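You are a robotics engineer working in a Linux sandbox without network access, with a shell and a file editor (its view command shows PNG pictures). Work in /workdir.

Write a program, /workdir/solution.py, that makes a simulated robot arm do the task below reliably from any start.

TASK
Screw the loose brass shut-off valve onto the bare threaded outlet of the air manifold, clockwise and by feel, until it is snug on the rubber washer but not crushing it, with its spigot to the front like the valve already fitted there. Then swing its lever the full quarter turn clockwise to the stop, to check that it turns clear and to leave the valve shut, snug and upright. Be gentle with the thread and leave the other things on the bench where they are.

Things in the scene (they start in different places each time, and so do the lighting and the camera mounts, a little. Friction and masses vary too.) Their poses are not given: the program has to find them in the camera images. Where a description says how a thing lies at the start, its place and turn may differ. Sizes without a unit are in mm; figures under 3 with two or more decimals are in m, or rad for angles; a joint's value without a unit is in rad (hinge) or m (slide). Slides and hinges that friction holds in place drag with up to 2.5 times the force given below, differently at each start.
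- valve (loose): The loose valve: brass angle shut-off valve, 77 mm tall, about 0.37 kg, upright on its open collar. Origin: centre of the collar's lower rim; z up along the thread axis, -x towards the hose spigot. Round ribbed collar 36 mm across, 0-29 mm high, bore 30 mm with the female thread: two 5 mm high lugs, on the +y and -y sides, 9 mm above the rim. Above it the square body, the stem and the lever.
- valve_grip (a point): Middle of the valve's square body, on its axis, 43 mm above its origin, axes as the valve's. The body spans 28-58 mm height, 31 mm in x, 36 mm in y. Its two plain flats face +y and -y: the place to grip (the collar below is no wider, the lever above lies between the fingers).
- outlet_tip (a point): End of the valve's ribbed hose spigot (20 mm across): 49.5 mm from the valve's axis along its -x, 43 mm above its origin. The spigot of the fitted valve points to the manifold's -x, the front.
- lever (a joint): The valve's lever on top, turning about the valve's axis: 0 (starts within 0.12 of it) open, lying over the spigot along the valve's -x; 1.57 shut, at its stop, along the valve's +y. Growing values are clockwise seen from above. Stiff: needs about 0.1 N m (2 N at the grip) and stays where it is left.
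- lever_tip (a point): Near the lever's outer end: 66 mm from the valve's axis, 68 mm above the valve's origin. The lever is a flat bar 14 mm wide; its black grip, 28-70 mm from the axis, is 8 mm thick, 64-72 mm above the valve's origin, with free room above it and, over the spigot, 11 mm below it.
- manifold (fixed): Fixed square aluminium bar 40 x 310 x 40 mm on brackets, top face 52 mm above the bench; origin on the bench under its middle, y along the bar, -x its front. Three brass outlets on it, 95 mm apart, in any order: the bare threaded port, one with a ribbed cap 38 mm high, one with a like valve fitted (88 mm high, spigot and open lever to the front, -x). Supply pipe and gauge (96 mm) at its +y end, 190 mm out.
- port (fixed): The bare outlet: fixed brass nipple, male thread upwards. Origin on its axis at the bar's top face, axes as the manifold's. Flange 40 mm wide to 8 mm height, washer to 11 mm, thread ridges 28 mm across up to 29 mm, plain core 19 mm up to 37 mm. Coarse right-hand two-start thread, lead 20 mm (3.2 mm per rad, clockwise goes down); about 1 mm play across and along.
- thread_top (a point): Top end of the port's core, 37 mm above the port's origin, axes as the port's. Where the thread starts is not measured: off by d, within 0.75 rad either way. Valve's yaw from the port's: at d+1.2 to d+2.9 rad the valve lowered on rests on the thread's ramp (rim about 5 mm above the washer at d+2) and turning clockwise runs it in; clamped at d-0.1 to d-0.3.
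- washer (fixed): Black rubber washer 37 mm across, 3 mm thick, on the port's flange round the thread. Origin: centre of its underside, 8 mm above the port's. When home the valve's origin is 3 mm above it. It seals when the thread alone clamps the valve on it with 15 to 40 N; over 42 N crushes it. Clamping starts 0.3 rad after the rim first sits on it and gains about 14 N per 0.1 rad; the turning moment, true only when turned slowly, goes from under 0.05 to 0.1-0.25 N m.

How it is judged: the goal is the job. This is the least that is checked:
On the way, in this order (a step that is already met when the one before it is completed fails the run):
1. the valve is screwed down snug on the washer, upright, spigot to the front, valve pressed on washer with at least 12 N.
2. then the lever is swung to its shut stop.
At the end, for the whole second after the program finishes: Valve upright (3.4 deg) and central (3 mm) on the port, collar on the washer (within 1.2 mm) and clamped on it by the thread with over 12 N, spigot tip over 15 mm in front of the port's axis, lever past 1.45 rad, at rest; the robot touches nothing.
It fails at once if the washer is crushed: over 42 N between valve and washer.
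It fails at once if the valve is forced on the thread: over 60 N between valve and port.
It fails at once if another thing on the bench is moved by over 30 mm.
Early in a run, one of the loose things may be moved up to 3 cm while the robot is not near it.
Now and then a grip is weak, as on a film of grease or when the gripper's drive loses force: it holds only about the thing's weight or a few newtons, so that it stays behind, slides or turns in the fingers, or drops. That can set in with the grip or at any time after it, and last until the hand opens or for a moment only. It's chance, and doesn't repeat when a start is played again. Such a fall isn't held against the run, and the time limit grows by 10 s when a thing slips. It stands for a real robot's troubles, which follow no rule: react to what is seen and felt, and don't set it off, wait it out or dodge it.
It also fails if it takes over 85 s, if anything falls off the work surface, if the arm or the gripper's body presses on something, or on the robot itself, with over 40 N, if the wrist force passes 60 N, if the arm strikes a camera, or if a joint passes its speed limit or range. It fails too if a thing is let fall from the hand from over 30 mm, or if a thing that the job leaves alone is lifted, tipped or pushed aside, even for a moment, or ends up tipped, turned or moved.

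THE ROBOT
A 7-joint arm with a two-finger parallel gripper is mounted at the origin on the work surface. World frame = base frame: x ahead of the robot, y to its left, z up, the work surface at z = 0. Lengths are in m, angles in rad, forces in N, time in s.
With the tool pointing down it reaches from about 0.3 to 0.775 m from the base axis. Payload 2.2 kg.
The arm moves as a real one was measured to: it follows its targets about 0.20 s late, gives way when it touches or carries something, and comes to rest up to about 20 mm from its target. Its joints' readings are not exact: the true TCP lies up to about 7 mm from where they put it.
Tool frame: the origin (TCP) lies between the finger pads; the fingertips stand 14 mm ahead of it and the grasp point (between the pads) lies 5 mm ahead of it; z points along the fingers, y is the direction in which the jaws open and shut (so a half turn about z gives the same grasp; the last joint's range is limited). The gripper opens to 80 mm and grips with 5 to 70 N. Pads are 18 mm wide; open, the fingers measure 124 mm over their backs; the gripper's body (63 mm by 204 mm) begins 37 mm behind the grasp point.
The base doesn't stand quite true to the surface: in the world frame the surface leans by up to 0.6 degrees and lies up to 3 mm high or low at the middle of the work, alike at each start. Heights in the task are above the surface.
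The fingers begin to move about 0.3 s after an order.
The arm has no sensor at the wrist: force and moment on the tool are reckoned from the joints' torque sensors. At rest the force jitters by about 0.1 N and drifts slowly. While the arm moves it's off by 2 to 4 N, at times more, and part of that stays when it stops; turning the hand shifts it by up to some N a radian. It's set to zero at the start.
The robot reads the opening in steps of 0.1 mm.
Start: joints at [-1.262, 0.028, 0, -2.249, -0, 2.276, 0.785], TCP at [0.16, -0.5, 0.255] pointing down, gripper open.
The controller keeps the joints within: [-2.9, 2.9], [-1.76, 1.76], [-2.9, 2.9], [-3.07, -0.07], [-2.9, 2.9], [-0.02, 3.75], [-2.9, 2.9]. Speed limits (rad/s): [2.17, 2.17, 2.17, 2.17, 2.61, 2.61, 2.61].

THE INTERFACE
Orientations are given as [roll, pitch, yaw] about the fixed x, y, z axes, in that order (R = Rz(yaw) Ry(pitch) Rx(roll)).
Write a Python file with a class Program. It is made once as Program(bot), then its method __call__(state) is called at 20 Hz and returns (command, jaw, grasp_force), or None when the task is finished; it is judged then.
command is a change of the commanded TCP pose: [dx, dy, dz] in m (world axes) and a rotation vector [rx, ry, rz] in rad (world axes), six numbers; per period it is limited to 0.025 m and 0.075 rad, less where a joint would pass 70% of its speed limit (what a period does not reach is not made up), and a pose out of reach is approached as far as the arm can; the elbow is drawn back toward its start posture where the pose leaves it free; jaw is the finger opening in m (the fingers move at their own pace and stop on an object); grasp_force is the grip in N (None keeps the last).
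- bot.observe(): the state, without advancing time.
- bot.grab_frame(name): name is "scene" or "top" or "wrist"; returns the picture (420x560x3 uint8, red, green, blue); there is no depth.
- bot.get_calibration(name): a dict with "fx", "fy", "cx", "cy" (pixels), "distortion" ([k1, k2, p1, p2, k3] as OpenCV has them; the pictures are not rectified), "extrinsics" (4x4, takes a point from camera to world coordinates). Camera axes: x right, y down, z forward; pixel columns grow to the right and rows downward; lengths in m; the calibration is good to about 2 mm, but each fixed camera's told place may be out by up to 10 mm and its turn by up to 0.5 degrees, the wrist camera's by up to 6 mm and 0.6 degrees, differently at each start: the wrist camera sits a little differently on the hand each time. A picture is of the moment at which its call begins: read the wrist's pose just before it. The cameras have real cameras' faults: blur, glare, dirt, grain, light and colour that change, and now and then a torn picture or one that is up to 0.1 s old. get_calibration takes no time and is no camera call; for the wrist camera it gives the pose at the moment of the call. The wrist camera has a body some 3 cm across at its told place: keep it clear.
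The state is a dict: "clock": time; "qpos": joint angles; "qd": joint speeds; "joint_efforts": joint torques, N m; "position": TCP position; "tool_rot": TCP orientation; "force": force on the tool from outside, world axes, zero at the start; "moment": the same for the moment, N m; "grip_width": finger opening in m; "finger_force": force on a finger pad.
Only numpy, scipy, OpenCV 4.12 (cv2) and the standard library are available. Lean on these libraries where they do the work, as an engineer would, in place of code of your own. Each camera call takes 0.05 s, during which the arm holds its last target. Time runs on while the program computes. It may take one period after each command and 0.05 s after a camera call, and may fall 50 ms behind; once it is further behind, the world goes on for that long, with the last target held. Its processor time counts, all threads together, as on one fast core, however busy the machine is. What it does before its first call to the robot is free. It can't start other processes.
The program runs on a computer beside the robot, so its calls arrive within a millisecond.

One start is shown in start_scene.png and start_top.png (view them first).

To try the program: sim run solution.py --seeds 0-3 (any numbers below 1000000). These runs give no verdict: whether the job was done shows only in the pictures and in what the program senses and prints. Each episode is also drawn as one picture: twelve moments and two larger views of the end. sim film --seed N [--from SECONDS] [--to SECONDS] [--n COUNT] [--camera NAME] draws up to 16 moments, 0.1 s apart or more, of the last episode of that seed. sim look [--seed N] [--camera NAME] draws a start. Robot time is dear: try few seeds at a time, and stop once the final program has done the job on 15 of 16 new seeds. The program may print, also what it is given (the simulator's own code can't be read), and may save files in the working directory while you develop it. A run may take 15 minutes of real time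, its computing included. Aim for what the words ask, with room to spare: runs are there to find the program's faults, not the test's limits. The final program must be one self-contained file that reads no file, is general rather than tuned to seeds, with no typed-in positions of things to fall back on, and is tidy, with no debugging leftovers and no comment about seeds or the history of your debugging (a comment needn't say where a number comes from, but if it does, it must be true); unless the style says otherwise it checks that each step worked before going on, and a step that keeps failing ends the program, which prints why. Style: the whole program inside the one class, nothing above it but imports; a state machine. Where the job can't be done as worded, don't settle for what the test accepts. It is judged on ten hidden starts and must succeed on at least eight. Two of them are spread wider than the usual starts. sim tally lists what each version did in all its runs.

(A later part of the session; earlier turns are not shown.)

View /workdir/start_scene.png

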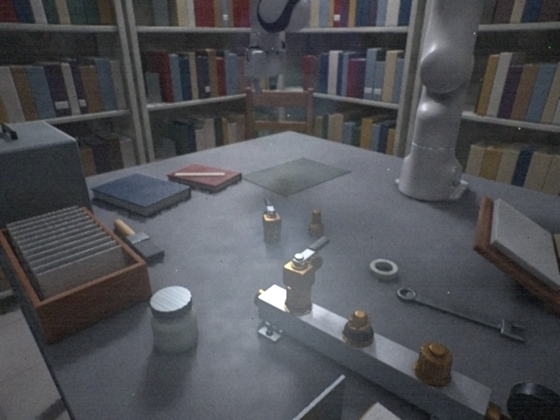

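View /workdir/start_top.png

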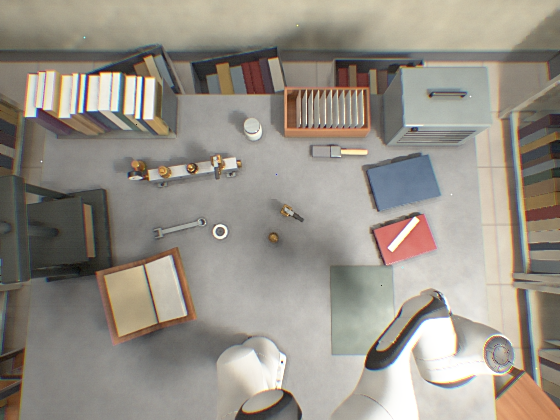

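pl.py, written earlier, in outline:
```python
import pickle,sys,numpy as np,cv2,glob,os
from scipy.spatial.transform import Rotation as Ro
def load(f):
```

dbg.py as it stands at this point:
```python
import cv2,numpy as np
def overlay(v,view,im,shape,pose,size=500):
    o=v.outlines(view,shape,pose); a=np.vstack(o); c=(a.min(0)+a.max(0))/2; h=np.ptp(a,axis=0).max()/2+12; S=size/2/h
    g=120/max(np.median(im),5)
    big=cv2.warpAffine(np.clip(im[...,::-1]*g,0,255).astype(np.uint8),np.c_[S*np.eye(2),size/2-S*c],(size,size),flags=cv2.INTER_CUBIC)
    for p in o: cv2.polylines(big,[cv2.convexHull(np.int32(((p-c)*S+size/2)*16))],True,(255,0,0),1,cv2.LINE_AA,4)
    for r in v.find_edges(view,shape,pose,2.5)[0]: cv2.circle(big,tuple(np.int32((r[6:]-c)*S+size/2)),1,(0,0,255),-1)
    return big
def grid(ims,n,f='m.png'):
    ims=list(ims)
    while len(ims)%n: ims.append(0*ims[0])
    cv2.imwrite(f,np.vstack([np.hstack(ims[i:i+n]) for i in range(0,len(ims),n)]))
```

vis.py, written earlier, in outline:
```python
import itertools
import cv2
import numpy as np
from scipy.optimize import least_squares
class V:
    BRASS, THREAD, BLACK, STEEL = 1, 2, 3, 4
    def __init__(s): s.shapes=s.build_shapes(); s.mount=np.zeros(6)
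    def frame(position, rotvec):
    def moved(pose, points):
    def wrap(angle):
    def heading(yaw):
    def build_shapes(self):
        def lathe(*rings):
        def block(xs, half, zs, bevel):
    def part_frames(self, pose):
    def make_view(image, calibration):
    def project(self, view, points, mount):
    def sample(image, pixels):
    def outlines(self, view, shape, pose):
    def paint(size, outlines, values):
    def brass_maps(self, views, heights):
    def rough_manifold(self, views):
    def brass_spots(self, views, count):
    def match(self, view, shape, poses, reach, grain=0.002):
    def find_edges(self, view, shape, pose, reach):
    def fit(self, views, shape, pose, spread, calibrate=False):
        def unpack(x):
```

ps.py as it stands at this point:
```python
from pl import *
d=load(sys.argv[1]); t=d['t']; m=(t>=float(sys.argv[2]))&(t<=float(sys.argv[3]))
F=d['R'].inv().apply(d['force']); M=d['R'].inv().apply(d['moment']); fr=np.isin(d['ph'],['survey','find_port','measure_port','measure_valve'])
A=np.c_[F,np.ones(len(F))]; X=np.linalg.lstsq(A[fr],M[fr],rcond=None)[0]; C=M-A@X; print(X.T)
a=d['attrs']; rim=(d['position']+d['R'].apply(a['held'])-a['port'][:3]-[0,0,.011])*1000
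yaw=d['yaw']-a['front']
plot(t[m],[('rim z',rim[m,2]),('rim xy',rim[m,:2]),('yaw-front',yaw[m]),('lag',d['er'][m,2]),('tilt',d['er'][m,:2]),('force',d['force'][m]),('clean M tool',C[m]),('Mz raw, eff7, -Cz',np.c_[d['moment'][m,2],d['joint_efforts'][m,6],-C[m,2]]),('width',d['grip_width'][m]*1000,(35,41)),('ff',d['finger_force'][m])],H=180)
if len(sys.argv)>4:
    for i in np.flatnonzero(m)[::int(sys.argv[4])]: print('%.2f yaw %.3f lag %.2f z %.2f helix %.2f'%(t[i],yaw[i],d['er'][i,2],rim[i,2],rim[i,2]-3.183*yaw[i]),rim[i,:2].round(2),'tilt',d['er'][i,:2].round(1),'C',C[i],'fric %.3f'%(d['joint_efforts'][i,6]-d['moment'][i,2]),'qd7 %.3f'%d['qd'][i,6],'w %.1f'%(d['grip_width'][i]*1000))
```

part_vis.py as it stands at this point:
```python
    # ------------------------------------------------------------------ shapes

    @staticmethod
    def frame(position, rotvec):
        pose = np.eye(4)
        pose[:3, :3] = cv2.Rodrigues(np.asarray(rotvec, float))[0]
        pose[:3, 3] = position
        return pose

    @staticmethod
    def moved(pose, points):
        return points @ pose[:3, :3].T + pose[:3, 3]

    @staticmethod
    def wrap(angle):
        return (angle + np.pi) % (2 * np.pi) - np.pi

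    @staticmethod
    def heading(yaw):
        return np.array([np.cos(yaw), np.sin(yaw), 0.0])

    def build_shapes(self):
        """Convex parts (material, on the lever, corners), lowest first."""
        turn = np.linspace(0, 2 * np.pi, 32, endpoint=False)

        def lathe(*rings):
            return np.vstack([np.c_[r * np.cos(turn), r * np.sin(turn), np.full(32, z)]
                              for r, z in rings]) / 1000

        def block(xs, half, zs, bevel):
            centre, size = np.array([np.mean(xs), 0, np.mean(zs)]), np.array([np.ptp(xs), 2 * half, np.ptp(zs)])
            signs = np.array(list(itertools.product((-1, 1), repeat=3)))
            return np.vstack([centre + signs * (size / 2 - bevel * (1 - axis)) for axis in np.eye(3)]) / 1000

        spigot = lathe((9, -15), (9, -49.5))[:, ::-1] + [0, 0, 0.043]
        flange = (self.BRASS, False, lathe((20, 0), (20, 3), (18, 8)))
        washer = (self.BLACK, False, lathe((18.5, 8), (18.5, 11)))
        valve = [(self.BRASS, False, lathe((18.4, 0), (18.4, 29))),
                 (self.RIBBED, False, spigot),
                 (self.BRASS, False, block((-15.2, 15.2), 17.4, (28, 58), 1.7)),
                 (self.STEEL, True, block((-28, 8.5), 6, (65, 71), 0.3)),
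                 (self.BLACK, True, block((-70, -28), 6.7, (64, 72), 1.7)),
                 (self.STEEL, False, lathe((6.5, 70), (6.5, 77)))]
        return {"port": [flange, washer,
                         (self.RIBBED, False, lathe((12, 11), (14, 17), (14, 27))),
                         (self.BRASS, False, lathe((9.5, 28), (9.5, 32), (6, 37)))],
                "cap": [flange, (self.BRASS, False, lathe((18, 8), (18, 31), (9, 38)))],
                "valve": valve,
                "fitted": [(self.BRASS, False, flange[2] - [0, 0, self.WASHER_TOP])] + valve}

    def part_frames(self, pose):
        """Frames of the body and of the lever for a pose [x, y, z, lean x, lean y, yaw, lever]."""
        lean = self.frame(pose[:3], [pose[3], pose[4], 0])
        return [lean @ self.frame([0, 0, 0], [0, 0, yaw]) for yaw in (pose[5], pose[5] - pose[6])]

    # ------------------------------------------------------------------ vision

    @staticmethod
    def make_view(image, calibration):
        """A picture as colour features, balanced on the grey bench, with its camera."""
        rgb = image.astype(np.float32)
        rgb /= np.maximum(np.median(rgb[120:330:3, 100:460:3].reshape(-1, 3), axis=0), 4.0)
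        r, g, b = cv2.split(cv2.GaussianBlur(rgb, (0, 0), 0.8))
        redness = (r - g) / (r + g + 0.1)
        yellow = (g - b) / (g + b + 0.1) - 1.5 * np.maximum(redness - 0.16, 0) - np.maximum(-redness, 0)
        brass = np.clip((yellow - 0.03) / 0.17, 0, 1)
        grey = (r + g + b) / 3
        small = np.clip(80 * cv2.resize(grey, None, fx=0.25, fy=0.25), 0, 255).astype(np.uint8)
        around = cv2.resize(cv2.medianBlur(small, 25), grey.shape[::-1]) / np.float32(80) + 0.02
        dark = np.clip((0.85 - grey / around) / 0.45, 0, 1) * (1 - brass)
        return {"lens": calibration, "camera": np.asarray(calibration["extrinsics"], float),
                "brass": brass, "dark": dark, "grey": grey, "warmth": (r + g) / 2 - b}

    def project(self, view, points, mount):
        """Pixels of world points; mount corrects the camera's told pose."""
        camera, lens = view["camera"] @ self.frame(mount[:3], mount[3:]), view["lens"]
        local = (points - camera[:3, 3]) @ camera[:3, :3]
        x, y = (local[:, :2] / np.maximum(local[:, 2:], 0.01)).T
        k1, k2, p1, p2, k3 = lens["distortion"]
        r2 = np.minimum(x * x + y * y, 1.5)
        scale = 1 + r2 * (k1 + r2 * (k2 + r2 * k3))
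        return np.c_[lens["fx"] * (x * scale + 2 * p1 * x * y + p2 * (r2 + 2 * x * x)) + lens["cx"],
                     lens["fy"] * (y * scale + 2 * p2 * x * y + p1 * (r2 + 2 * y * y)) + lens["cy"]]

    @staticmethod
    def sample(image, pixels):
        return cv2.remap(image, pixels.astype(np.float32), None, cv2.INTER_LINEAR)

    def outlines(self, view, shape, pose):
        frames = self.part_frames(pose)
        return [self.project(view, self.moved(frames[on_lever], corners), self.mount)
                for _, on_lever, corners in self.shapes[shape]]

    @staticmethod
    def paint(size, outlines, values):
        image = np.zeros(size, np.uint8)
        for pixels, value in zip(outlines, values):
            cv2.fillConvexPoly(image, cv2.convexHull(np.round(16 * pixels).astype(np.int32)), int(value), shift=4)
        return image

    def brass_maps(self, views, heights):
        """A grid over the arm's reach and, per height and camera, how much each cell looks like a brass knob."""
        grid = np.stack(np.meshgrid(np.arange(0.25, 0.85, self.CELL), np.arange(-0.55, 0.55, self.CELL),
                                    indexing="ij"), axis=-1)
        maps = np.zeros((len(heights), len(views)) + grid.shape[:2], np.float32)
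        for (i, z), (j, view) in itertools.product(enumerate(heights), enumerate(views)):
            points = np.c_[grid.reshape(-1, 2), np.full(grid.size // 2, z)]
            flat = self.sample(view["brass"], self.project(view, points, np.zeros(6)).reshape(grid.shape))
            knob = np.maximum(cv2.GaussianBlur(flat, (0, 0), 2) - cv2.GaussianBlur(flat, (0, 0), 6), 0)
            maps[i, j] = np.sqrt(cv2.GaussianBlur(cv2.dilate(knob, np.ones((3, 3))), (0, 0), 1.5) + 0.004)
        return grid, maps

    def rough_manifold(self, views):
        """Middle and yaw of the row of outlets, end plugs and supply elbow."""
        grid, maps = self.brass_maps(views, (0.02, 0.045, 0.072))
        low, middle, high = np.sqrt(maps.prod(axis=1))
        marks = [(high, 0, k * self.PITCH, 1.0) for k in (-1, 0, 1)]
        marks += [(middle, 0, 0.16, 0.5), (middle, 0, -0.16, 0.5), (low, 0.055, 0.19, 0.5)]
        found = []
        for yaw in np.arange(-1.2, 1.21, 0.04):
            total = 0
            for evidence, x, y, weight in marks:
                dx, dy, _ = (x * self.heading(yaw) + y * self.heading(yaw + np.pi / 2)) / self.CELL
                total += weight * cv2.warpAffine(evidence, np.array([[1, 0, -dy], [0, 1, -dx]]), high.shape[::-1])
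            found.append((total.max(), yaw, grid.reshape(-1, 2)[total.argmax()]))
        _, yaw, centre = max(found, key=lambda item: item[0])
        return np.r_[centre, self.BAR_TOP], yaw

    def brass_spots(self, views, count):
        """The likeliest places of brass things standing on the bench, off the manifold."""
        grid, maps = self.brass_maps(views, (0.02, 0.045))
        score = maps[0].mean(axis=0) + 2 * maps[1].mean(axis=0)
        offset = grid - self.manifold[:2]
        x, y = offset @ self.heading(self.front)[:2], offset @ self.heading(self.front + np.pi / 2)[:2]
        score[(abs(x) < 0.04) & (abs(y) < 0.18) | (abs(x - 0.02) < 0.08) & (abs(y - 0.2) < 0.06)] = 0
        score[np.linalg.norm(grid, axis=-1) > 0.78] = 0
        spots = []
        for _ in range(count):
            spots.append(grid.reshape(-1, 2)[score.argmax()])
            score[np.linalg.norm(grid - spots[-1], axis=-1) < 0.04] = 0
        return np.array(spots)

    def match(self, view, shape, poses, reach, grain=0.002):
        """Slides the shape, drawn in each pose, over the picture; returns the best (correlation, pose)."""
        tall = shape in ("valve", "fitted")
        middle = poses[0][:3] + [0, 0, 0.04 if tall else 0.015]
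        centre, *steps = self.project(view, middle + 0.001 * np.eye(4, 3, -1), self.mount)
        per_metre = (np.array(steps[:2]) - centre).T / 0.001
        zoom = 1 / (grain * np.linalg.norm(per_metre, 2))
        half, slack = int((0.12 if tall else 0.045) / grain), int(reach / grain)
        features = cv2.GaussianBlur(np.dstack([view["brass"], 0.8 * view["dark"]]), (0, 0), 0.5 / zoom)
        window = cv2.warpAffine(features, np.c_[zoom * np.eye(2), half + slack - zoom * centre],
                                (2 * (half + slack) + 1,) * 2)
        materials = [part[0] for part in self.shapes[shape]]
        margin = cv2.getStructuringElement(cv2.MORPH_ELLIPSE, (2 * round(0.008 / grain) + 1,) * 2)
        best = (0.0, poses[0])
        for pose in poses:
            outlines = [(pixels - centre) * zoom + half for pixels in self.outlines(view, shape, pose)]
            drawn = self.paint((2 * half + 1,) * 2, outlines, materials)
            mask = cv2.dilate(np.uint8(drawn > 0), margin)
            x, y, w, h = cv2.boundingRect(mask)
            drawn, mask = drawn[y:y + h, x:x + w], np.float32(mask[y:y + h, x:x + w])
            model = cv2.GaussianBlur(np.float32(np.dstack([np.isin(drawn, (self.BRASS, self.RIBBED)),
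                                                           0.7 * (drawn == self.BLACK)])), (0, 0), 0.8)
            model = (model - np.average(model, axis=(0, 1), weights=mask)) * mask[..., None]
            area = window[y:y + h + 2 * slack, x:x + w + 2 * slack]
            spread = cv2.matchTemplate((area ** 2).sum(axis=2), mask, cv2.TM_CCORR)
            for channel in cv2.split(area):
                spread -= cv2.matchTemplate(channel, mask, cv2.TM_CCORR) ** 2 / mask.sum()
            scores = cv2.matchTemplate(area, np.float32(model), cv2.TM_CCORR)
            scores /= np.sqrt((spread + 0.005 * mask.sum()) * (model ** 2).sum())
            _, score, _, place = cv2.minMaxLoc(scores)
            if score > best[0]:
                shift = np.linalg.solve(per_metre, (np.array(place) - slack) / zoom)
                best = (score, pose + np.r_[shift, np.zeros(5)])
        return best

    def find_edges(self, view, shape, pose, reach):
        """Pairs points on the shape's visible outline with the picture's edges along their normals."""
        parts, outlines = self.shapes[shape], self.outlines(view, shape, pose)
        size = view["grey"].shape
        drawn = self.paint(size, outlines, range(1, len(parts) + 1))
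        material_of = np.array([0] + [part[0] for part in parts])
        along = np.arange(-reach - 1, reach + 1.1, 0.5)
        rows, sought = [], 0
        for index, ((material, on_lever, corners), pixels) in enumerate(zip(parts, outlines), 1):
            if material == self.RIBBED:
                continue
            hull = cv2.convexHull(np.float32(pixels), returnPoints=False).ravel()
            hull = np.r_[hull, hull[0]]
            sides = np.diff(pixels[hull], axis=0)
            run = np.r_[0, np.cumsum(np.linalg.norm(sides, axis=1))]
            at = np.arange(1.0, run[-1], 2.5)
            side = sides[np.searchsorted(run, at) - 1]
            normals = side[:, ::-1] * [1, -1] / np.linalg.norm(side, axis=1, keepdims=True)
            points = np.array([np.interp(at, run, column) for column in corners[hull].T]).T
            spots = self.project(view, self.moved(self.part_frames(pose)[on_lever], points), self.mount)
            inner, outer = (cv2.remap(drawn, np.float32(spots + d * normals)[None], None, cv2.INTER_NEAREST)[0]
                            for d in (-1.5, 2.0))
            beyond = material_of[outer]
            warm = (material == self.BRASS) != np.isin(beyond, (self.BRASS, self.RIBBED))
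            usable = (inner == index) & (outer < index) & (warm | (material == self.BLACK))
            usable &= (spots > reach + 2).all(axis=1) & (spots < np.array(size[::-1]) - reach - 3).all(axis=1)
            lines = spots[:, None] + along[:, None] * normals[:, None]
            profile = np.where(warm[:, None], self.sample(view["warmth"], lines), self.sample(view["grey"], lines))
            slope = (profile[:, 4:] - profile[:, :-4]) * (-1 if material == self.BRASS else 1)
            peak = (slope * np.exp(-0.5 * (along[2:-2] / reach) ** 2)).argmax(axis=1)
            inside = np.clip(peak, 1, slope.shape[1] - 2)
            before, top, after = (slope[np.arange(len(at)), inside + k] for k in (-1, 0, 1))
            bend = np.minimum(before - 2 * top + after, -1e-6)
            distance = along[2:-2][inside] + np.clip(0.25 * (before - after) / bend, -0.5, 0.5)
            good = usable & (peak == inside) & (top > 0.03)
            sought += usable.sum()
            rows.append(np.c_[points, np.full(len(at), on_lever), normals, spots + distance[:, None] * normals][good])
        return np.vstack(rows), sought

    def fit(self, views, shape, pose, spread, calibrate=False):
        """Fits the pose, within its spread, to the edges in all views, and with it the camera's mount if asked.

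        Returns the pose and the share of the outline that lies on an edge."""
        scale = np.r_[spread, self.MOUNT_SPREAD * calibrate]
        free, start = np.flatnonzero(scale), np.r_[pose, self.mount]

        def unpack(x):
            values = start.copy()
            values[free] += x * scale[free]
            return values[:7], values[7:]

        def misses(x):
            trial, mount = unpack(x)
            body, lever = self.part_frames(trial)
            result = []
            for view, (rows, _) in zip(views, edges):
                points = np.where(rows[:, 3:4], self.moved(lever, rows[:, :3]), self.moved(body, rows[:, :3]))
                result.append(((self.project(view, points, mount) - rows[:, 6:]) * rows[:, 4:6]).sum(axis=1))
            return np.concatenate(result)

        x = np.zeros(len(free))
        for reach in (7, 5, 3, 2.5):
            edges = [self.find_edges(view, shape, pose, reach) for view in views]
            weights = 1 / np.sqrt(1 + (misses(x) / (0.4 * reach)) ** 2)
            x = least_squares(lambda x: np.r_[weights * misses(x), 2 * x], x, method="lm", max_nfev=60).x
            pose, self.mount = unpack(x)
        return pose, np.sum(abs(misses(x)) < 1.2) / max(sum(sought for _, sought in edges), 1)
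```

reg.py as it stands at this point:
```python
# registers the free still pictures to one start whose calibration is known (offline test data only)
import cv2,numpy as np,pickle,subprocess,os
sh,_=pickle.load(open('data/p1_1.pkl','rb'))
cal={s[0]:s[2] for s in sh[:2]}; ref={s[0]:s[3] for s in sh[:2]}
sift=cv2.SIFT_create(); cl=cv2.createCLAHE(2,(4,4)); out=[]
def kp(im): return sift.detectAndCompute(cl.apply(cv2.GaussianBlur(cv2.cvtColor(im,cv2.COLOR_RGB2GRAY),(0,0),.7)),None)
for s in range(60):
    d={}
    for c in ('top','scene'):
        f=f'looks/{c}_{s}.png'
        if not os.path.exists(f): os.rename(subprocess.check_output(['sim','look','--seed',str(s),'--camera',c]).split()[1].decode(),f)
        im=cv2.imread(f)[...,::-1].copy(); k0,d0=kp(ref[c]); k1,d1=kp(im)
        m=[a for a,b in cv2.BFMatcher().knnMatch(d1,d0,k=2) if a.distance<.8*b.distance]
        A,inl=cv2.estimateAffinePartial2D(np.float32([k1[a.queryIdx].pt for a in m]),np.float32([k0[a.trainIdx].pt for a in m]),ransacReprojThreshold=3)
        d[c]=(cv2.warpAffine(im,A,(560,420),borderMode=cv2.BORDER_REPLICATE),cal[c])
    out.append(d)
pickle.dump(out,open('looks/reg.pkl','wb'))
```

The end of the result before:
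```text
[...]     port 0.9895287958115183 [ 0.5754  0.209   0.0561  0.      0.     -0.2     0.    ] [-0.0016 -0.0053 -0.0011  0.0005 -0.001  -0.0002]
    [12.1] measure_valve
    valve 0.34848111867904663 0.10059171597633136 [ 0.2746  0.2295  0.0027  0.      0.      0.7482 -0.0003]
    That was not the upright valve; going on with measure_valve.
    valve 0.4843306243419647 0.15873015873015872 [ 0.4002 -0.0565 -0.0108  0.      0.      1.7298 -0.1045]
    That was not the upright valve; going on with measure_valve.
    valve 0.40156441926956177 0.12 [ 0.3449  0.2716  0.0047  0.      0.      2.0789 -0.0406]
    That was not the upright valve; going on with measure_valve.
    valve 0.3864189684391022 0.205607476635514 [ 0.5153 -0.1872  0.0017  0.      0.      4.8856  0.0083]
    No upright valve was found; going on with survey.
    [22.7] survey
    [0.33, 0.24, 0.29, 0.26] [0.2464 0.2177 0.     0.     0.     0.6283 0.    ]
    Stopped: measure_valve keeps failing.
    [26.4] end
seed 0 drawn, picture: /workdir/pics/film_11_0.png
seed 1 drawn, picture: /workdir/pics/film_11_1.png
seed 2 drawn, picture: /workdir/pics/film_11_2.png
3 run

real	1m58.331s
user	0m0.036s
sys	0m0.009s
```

```bash
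cd /workdir; ls data; cat > shots.py <<'E'
from pl import *; from dbg import *
cat=open('head_vis.py').read()+open('part_vis.py').read(); exec(cat)
d=load(sys.argv[1]); idx=[int(i) for i in sys.argv[2:]]; ims=[]
for i in idx:
    st,cal,im,ph=d['shots'][i]; w=V.make_view(im,cal)
    ims+= [np.clip(im[...,::-1]*(120/np.median(im)),0,255).astype(np.uint8),np.uint8(255*np.dstack([w['dark'],w['brass'],w['brass']]))]
grid(ims,4)
E
python3 shots.py data/r8_24659.pkl 0 1 2 3 9 12
```

View /workdir/m.png

```text
p0_0.pkl
p1_1.pkl
r10_24660.pkl
r2_10242.pkl
r3_12502.pkl
r4_14703.pkl
r5_17195.pkl
r6_20462.pkl
r7_22958.pkl
r8_24659.pkl
r8_24663.pkl
```

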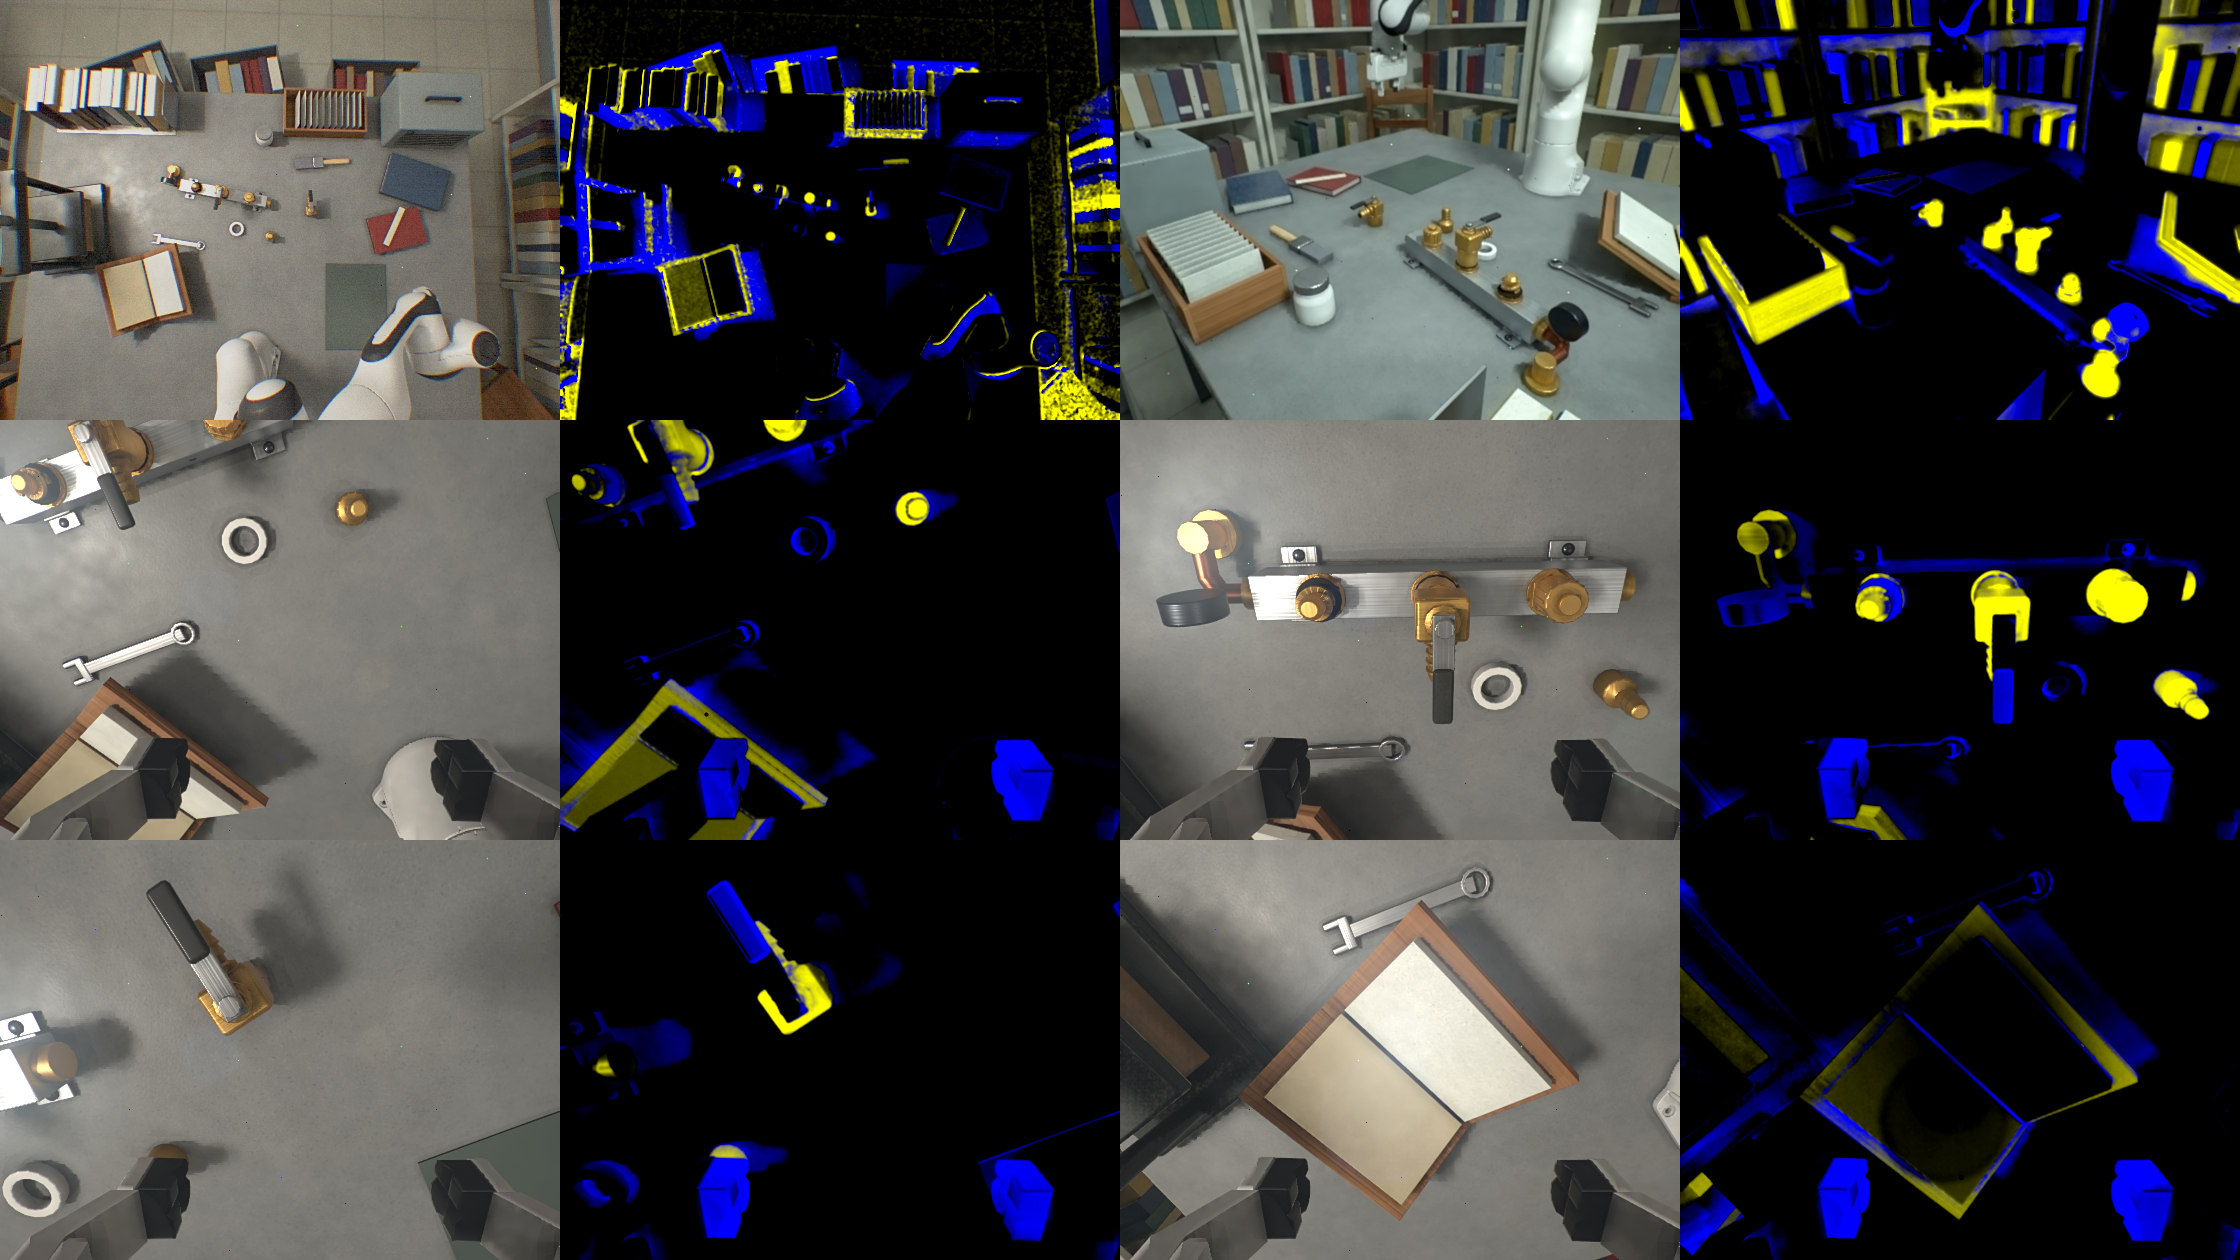

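```bash
cd /workdir; python3 - <<'E'
s=open('part_vis.py').read()
s=s.replace("def brass_maps(self, views, heights):","def brass_maps(self, views, heights, isolation):")
s=s.replace("cv2.GaussianBlur(flat, (0, 0), 2) - cv2.GaussianBlur(flat, (0, 0), 6), 0)","cv2.GaussianBlur(flat, (0, 0), 2) - isolation * cv2.GaussianBlur(flat, (0, 0), 8), 0)")
s=s.replace("(0.02, 0.045, 0.072))","(0.02, 0.045, 0.072), 1.2)").replace("(views, (0.02, 0.045))","(views, (0.02, 0.045), self.ISO)")
s=s.replace("score = maps[0].mean(axis=0) + 2 * maps[1].mean(axis=0)","score = (maps[0] + maps[1]).prod(axis=0)")
s=s.replace("score[np.linalg.norm(grid, axis=-1) > 0.78] = 0","score[abs(np.linalg.norm(grid, axis=-1) - 0.55) > 0.23] = 0").replace("grid - spots[-1], axis=-1) < 0.04]","grid - spots[-1], axis=-1) < 0.05]")
open('part_vis.py','w').write(s)
E
cat head_vis.py part_vis.py > vis.py; cat > t6.py <<'E'
import pickle,numpy as np; from vis import V
D=pickle.load(open('looks/reg.pkl','rb')); v=V()
W=[[v.make_view(*d[c]) for c in('top','scene')] for d in D]; Mn=[v.rough_manifold(w) for w in W]
print(np.round([np.r_[m[0][:2],m[1]] for m in Mn],2).tolist())
for iso in(1.2,2,2.8):
    v.ISO=iso; o=[]
    for s,(w,m) in enumerate(zip(W,Mn)):
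        v.manifold,v.front=m; sp=v.brass_spots(w,5)
        ok=[i for i,p in enumerate(sp) if p[1]<-.11 and p[1]>-.42 and .3<p[0]<.645]
        if not ok or ok[0]>1: o.append((s,ok,sp[:3].round(2).tolist()))
    print(iso,o)
E
python3 t6.py; python3 ps.py data/r10_24660.pkl 24 28; cp m.png m2.png; python3 ps.py data/r8_24663.pkl 26 40
```

View /workdir/m2.png

View /workdir/m.png

```text
[[0.58, 0.11, -0.24], [0.61, 0.2, 0.08], [0.55, 0.12, -0.16], [0.6, 0.2, 0.04], [0.7, 0.01, -0.2], [0.56, 0.11, -0.08], [0.61, 0.02, -0.04], [0.51, 0.26, -0.12], [0.53, 0.08, 0.16], [0.65, 0.1, 0.16], [0.63, 0.09, -0.16], [0.67, -0.01, -0.24], [0.54, 0.24, -0.16], [0.68, 0.09, -0.08], [0.66, 0.11, 0.16], [0.55, 0.05, -0.16], [0.56, 0.14, -0.04], [0.63, 0.07, -0.08], [0.54, 0.16, -0.16], [0.63, 0.05, -0.16], [0.65, 0.04, 0.0], [0.6, 0.2, -0.2], [0.66, 0.02, 0.04], [0.66, 0.06, -0.16], [0.67, 0.13, 0.0], [0.62, 0.14, -0.04], [0.65, 0.13, 0.12], [0.64, 0.14, -0.08], [0.66, 0.02, -0.2], [0.53, 0.06, -0.2], [0.62, 0.09, 0.08], [0.58, 0.1, 0.0], [0.67, -0.01, -0.08], [0.69, 0.07, -0.16], [0.49, 0.06, 0.08], [0.62, 0.17, 0.2], [0.58, 0.01, 0.0], [0.64, 0.07, 0.12], [0.59, 0.11, 0.08], [0.62, 0.15, -0.08], [0.68, 0.03, -0.2], [0.65, 0.12, 0.16], [0.6, 0.18, 0.12], [0.69, 0.15, 0.12], [0.63, 0.08, 0.24], [0.52, 0.18, 0.16], [0.69, 0.01, 0.04], [0.57, 0.02, -0.16], [0.61, 0.01, 0.12], [0.55, 0.02, 0.04], [0.6, 0.15, 0.2], [0.65, 0.09, -0.08], [0.54, 0.19, -0.2], [0.54, 0.08, 0.2], [0.66, 0.0, 0.04], [0.62, 0.06, -0.12], [0.64, 0.07, 0.12], [0.69, 0.0, -0.08], [0.66, 0.09, -0.12], [0.59, 0.19, 0.0]]
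1.2 [(16, [2], [[0.46, -0.04], [0.68, -0.26], [0.47, -0.21]]), (39, [], [[0.41, -0.02], [0.77, -0.12], [0.25, 0.37]])]
2 [(9, [2], [[0.43, -0.02], [0.7, -0.32], [0.57, -0.17]]), (15, [3], [[0.42, -0.01], [0.7, -0.27], [0.71, -0.32]]), (16, [2], [[0.46, -0.04], [0.68, -0.26], [0.47, -0.2]]), (26, [2], [[0.45, -0.06], [0.68, -0.29], [0.54, -0.13]]), (37, [2], [[0.47, 0.01], [0.67, -0.31], [0.47, -0.16]]), (39, [], [[0.41, -0.02], [0.67, 0.26], [0.56, 0.23]]), (40, [2], [[0.38, -0.04], [0.7, -0.31], [0.49, -0.19]]), (47, [2], [[0.39, -0.04], [0.67, -0.29], [0.52, -0.2]])]
2.8 [(9, [2], [[0.43, -0.02], [0.7, -0.32], [0.58, -0.16]]), (10, [2], [[0.41, -0.03], [0.71, -0.3], [0.54, -0.19]]), (13, [2], [[0.43, -0.02], [0.71, -0.3], [0.44, -0.18]]), (15, [2], [[0.7, -0.27], [0.43, -0.01], [0.47, -0.15]]), (16, [2], [[0.46, -0.04], [0.68, -0.26], [0.47, -0.19]]), (17, [3], [[0.43, 0.03], [0.68, -0.32], [0.67, -0.37]]), (19, [2], [[0.41, -0.05], [0.7, -0.27], [0.42, -0.22]]), (22, [4], [[0.45, -0.04], [0.69, -0.31], [0.68, -0.36]]), (23, [], [[0.44, -0.03], [0.47, -0.5], [0.71, -0.31]]), (26, [3], [[0.45, -0.05], [0.68, -0.29], [0.68, -0.34]]), (30, [2], [[0.42, -0.03], [0.67, -0.32], [0.57, -0.22]]), (36, [2], [[0.66, -0.27], [0.42, -0.02], [0.52, -0.21]]), (37, [4], [[0.47, 0.01], [0.67, -0.31], [0.67, -0.36]]), (38, [2], [[0.4, -0.01], [0.67, -0.32], [0.42, -0.21]]), (39, [], [[0.41, -0.02], [0.56, 0.23], [0.67, 0.26]]), (40, [3], [[0.38, -0.04], [0.7, -0.31], [0.64, 0.07]]), (42, [2], [[0.68, -0.28], [0.41, -0.06], [0.56, -0.22]]), (43, [2, 4], [[0.38, 0.02], [0.65, -0.34], [0.5, -0.15]]), (44, [2], [[0.49, -0.05], [0.66, -0.28], [0.49, -0.14]]), (47, [4], [[0.39, -0.04], [0.67, -0.29], [0.66, -0.34]]), (50, [2], [[0.39, -0.05], [0.67, -0.29], [0.42, -0.27]]), (51, [3], [[0.38, -0.05], [0.66, -0.28], [0.67, -0.23]]), (54, [3], [[0.37, -0.06], [0.7, -0.35], [0.7, -0.09]])]
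[[ 0.    -0.168 -0.052  0.029]
 [ 0.168  0.002 -0.01  -0.026]
 [ 0.047  0.015  0.    -0.021]]
[[ 0.003 -0.036  0.019 -0.019]
 [ 0.021  0.002 -0.086  0.007]
 [-0.022  0.075 -0.003 -0.019]]
```

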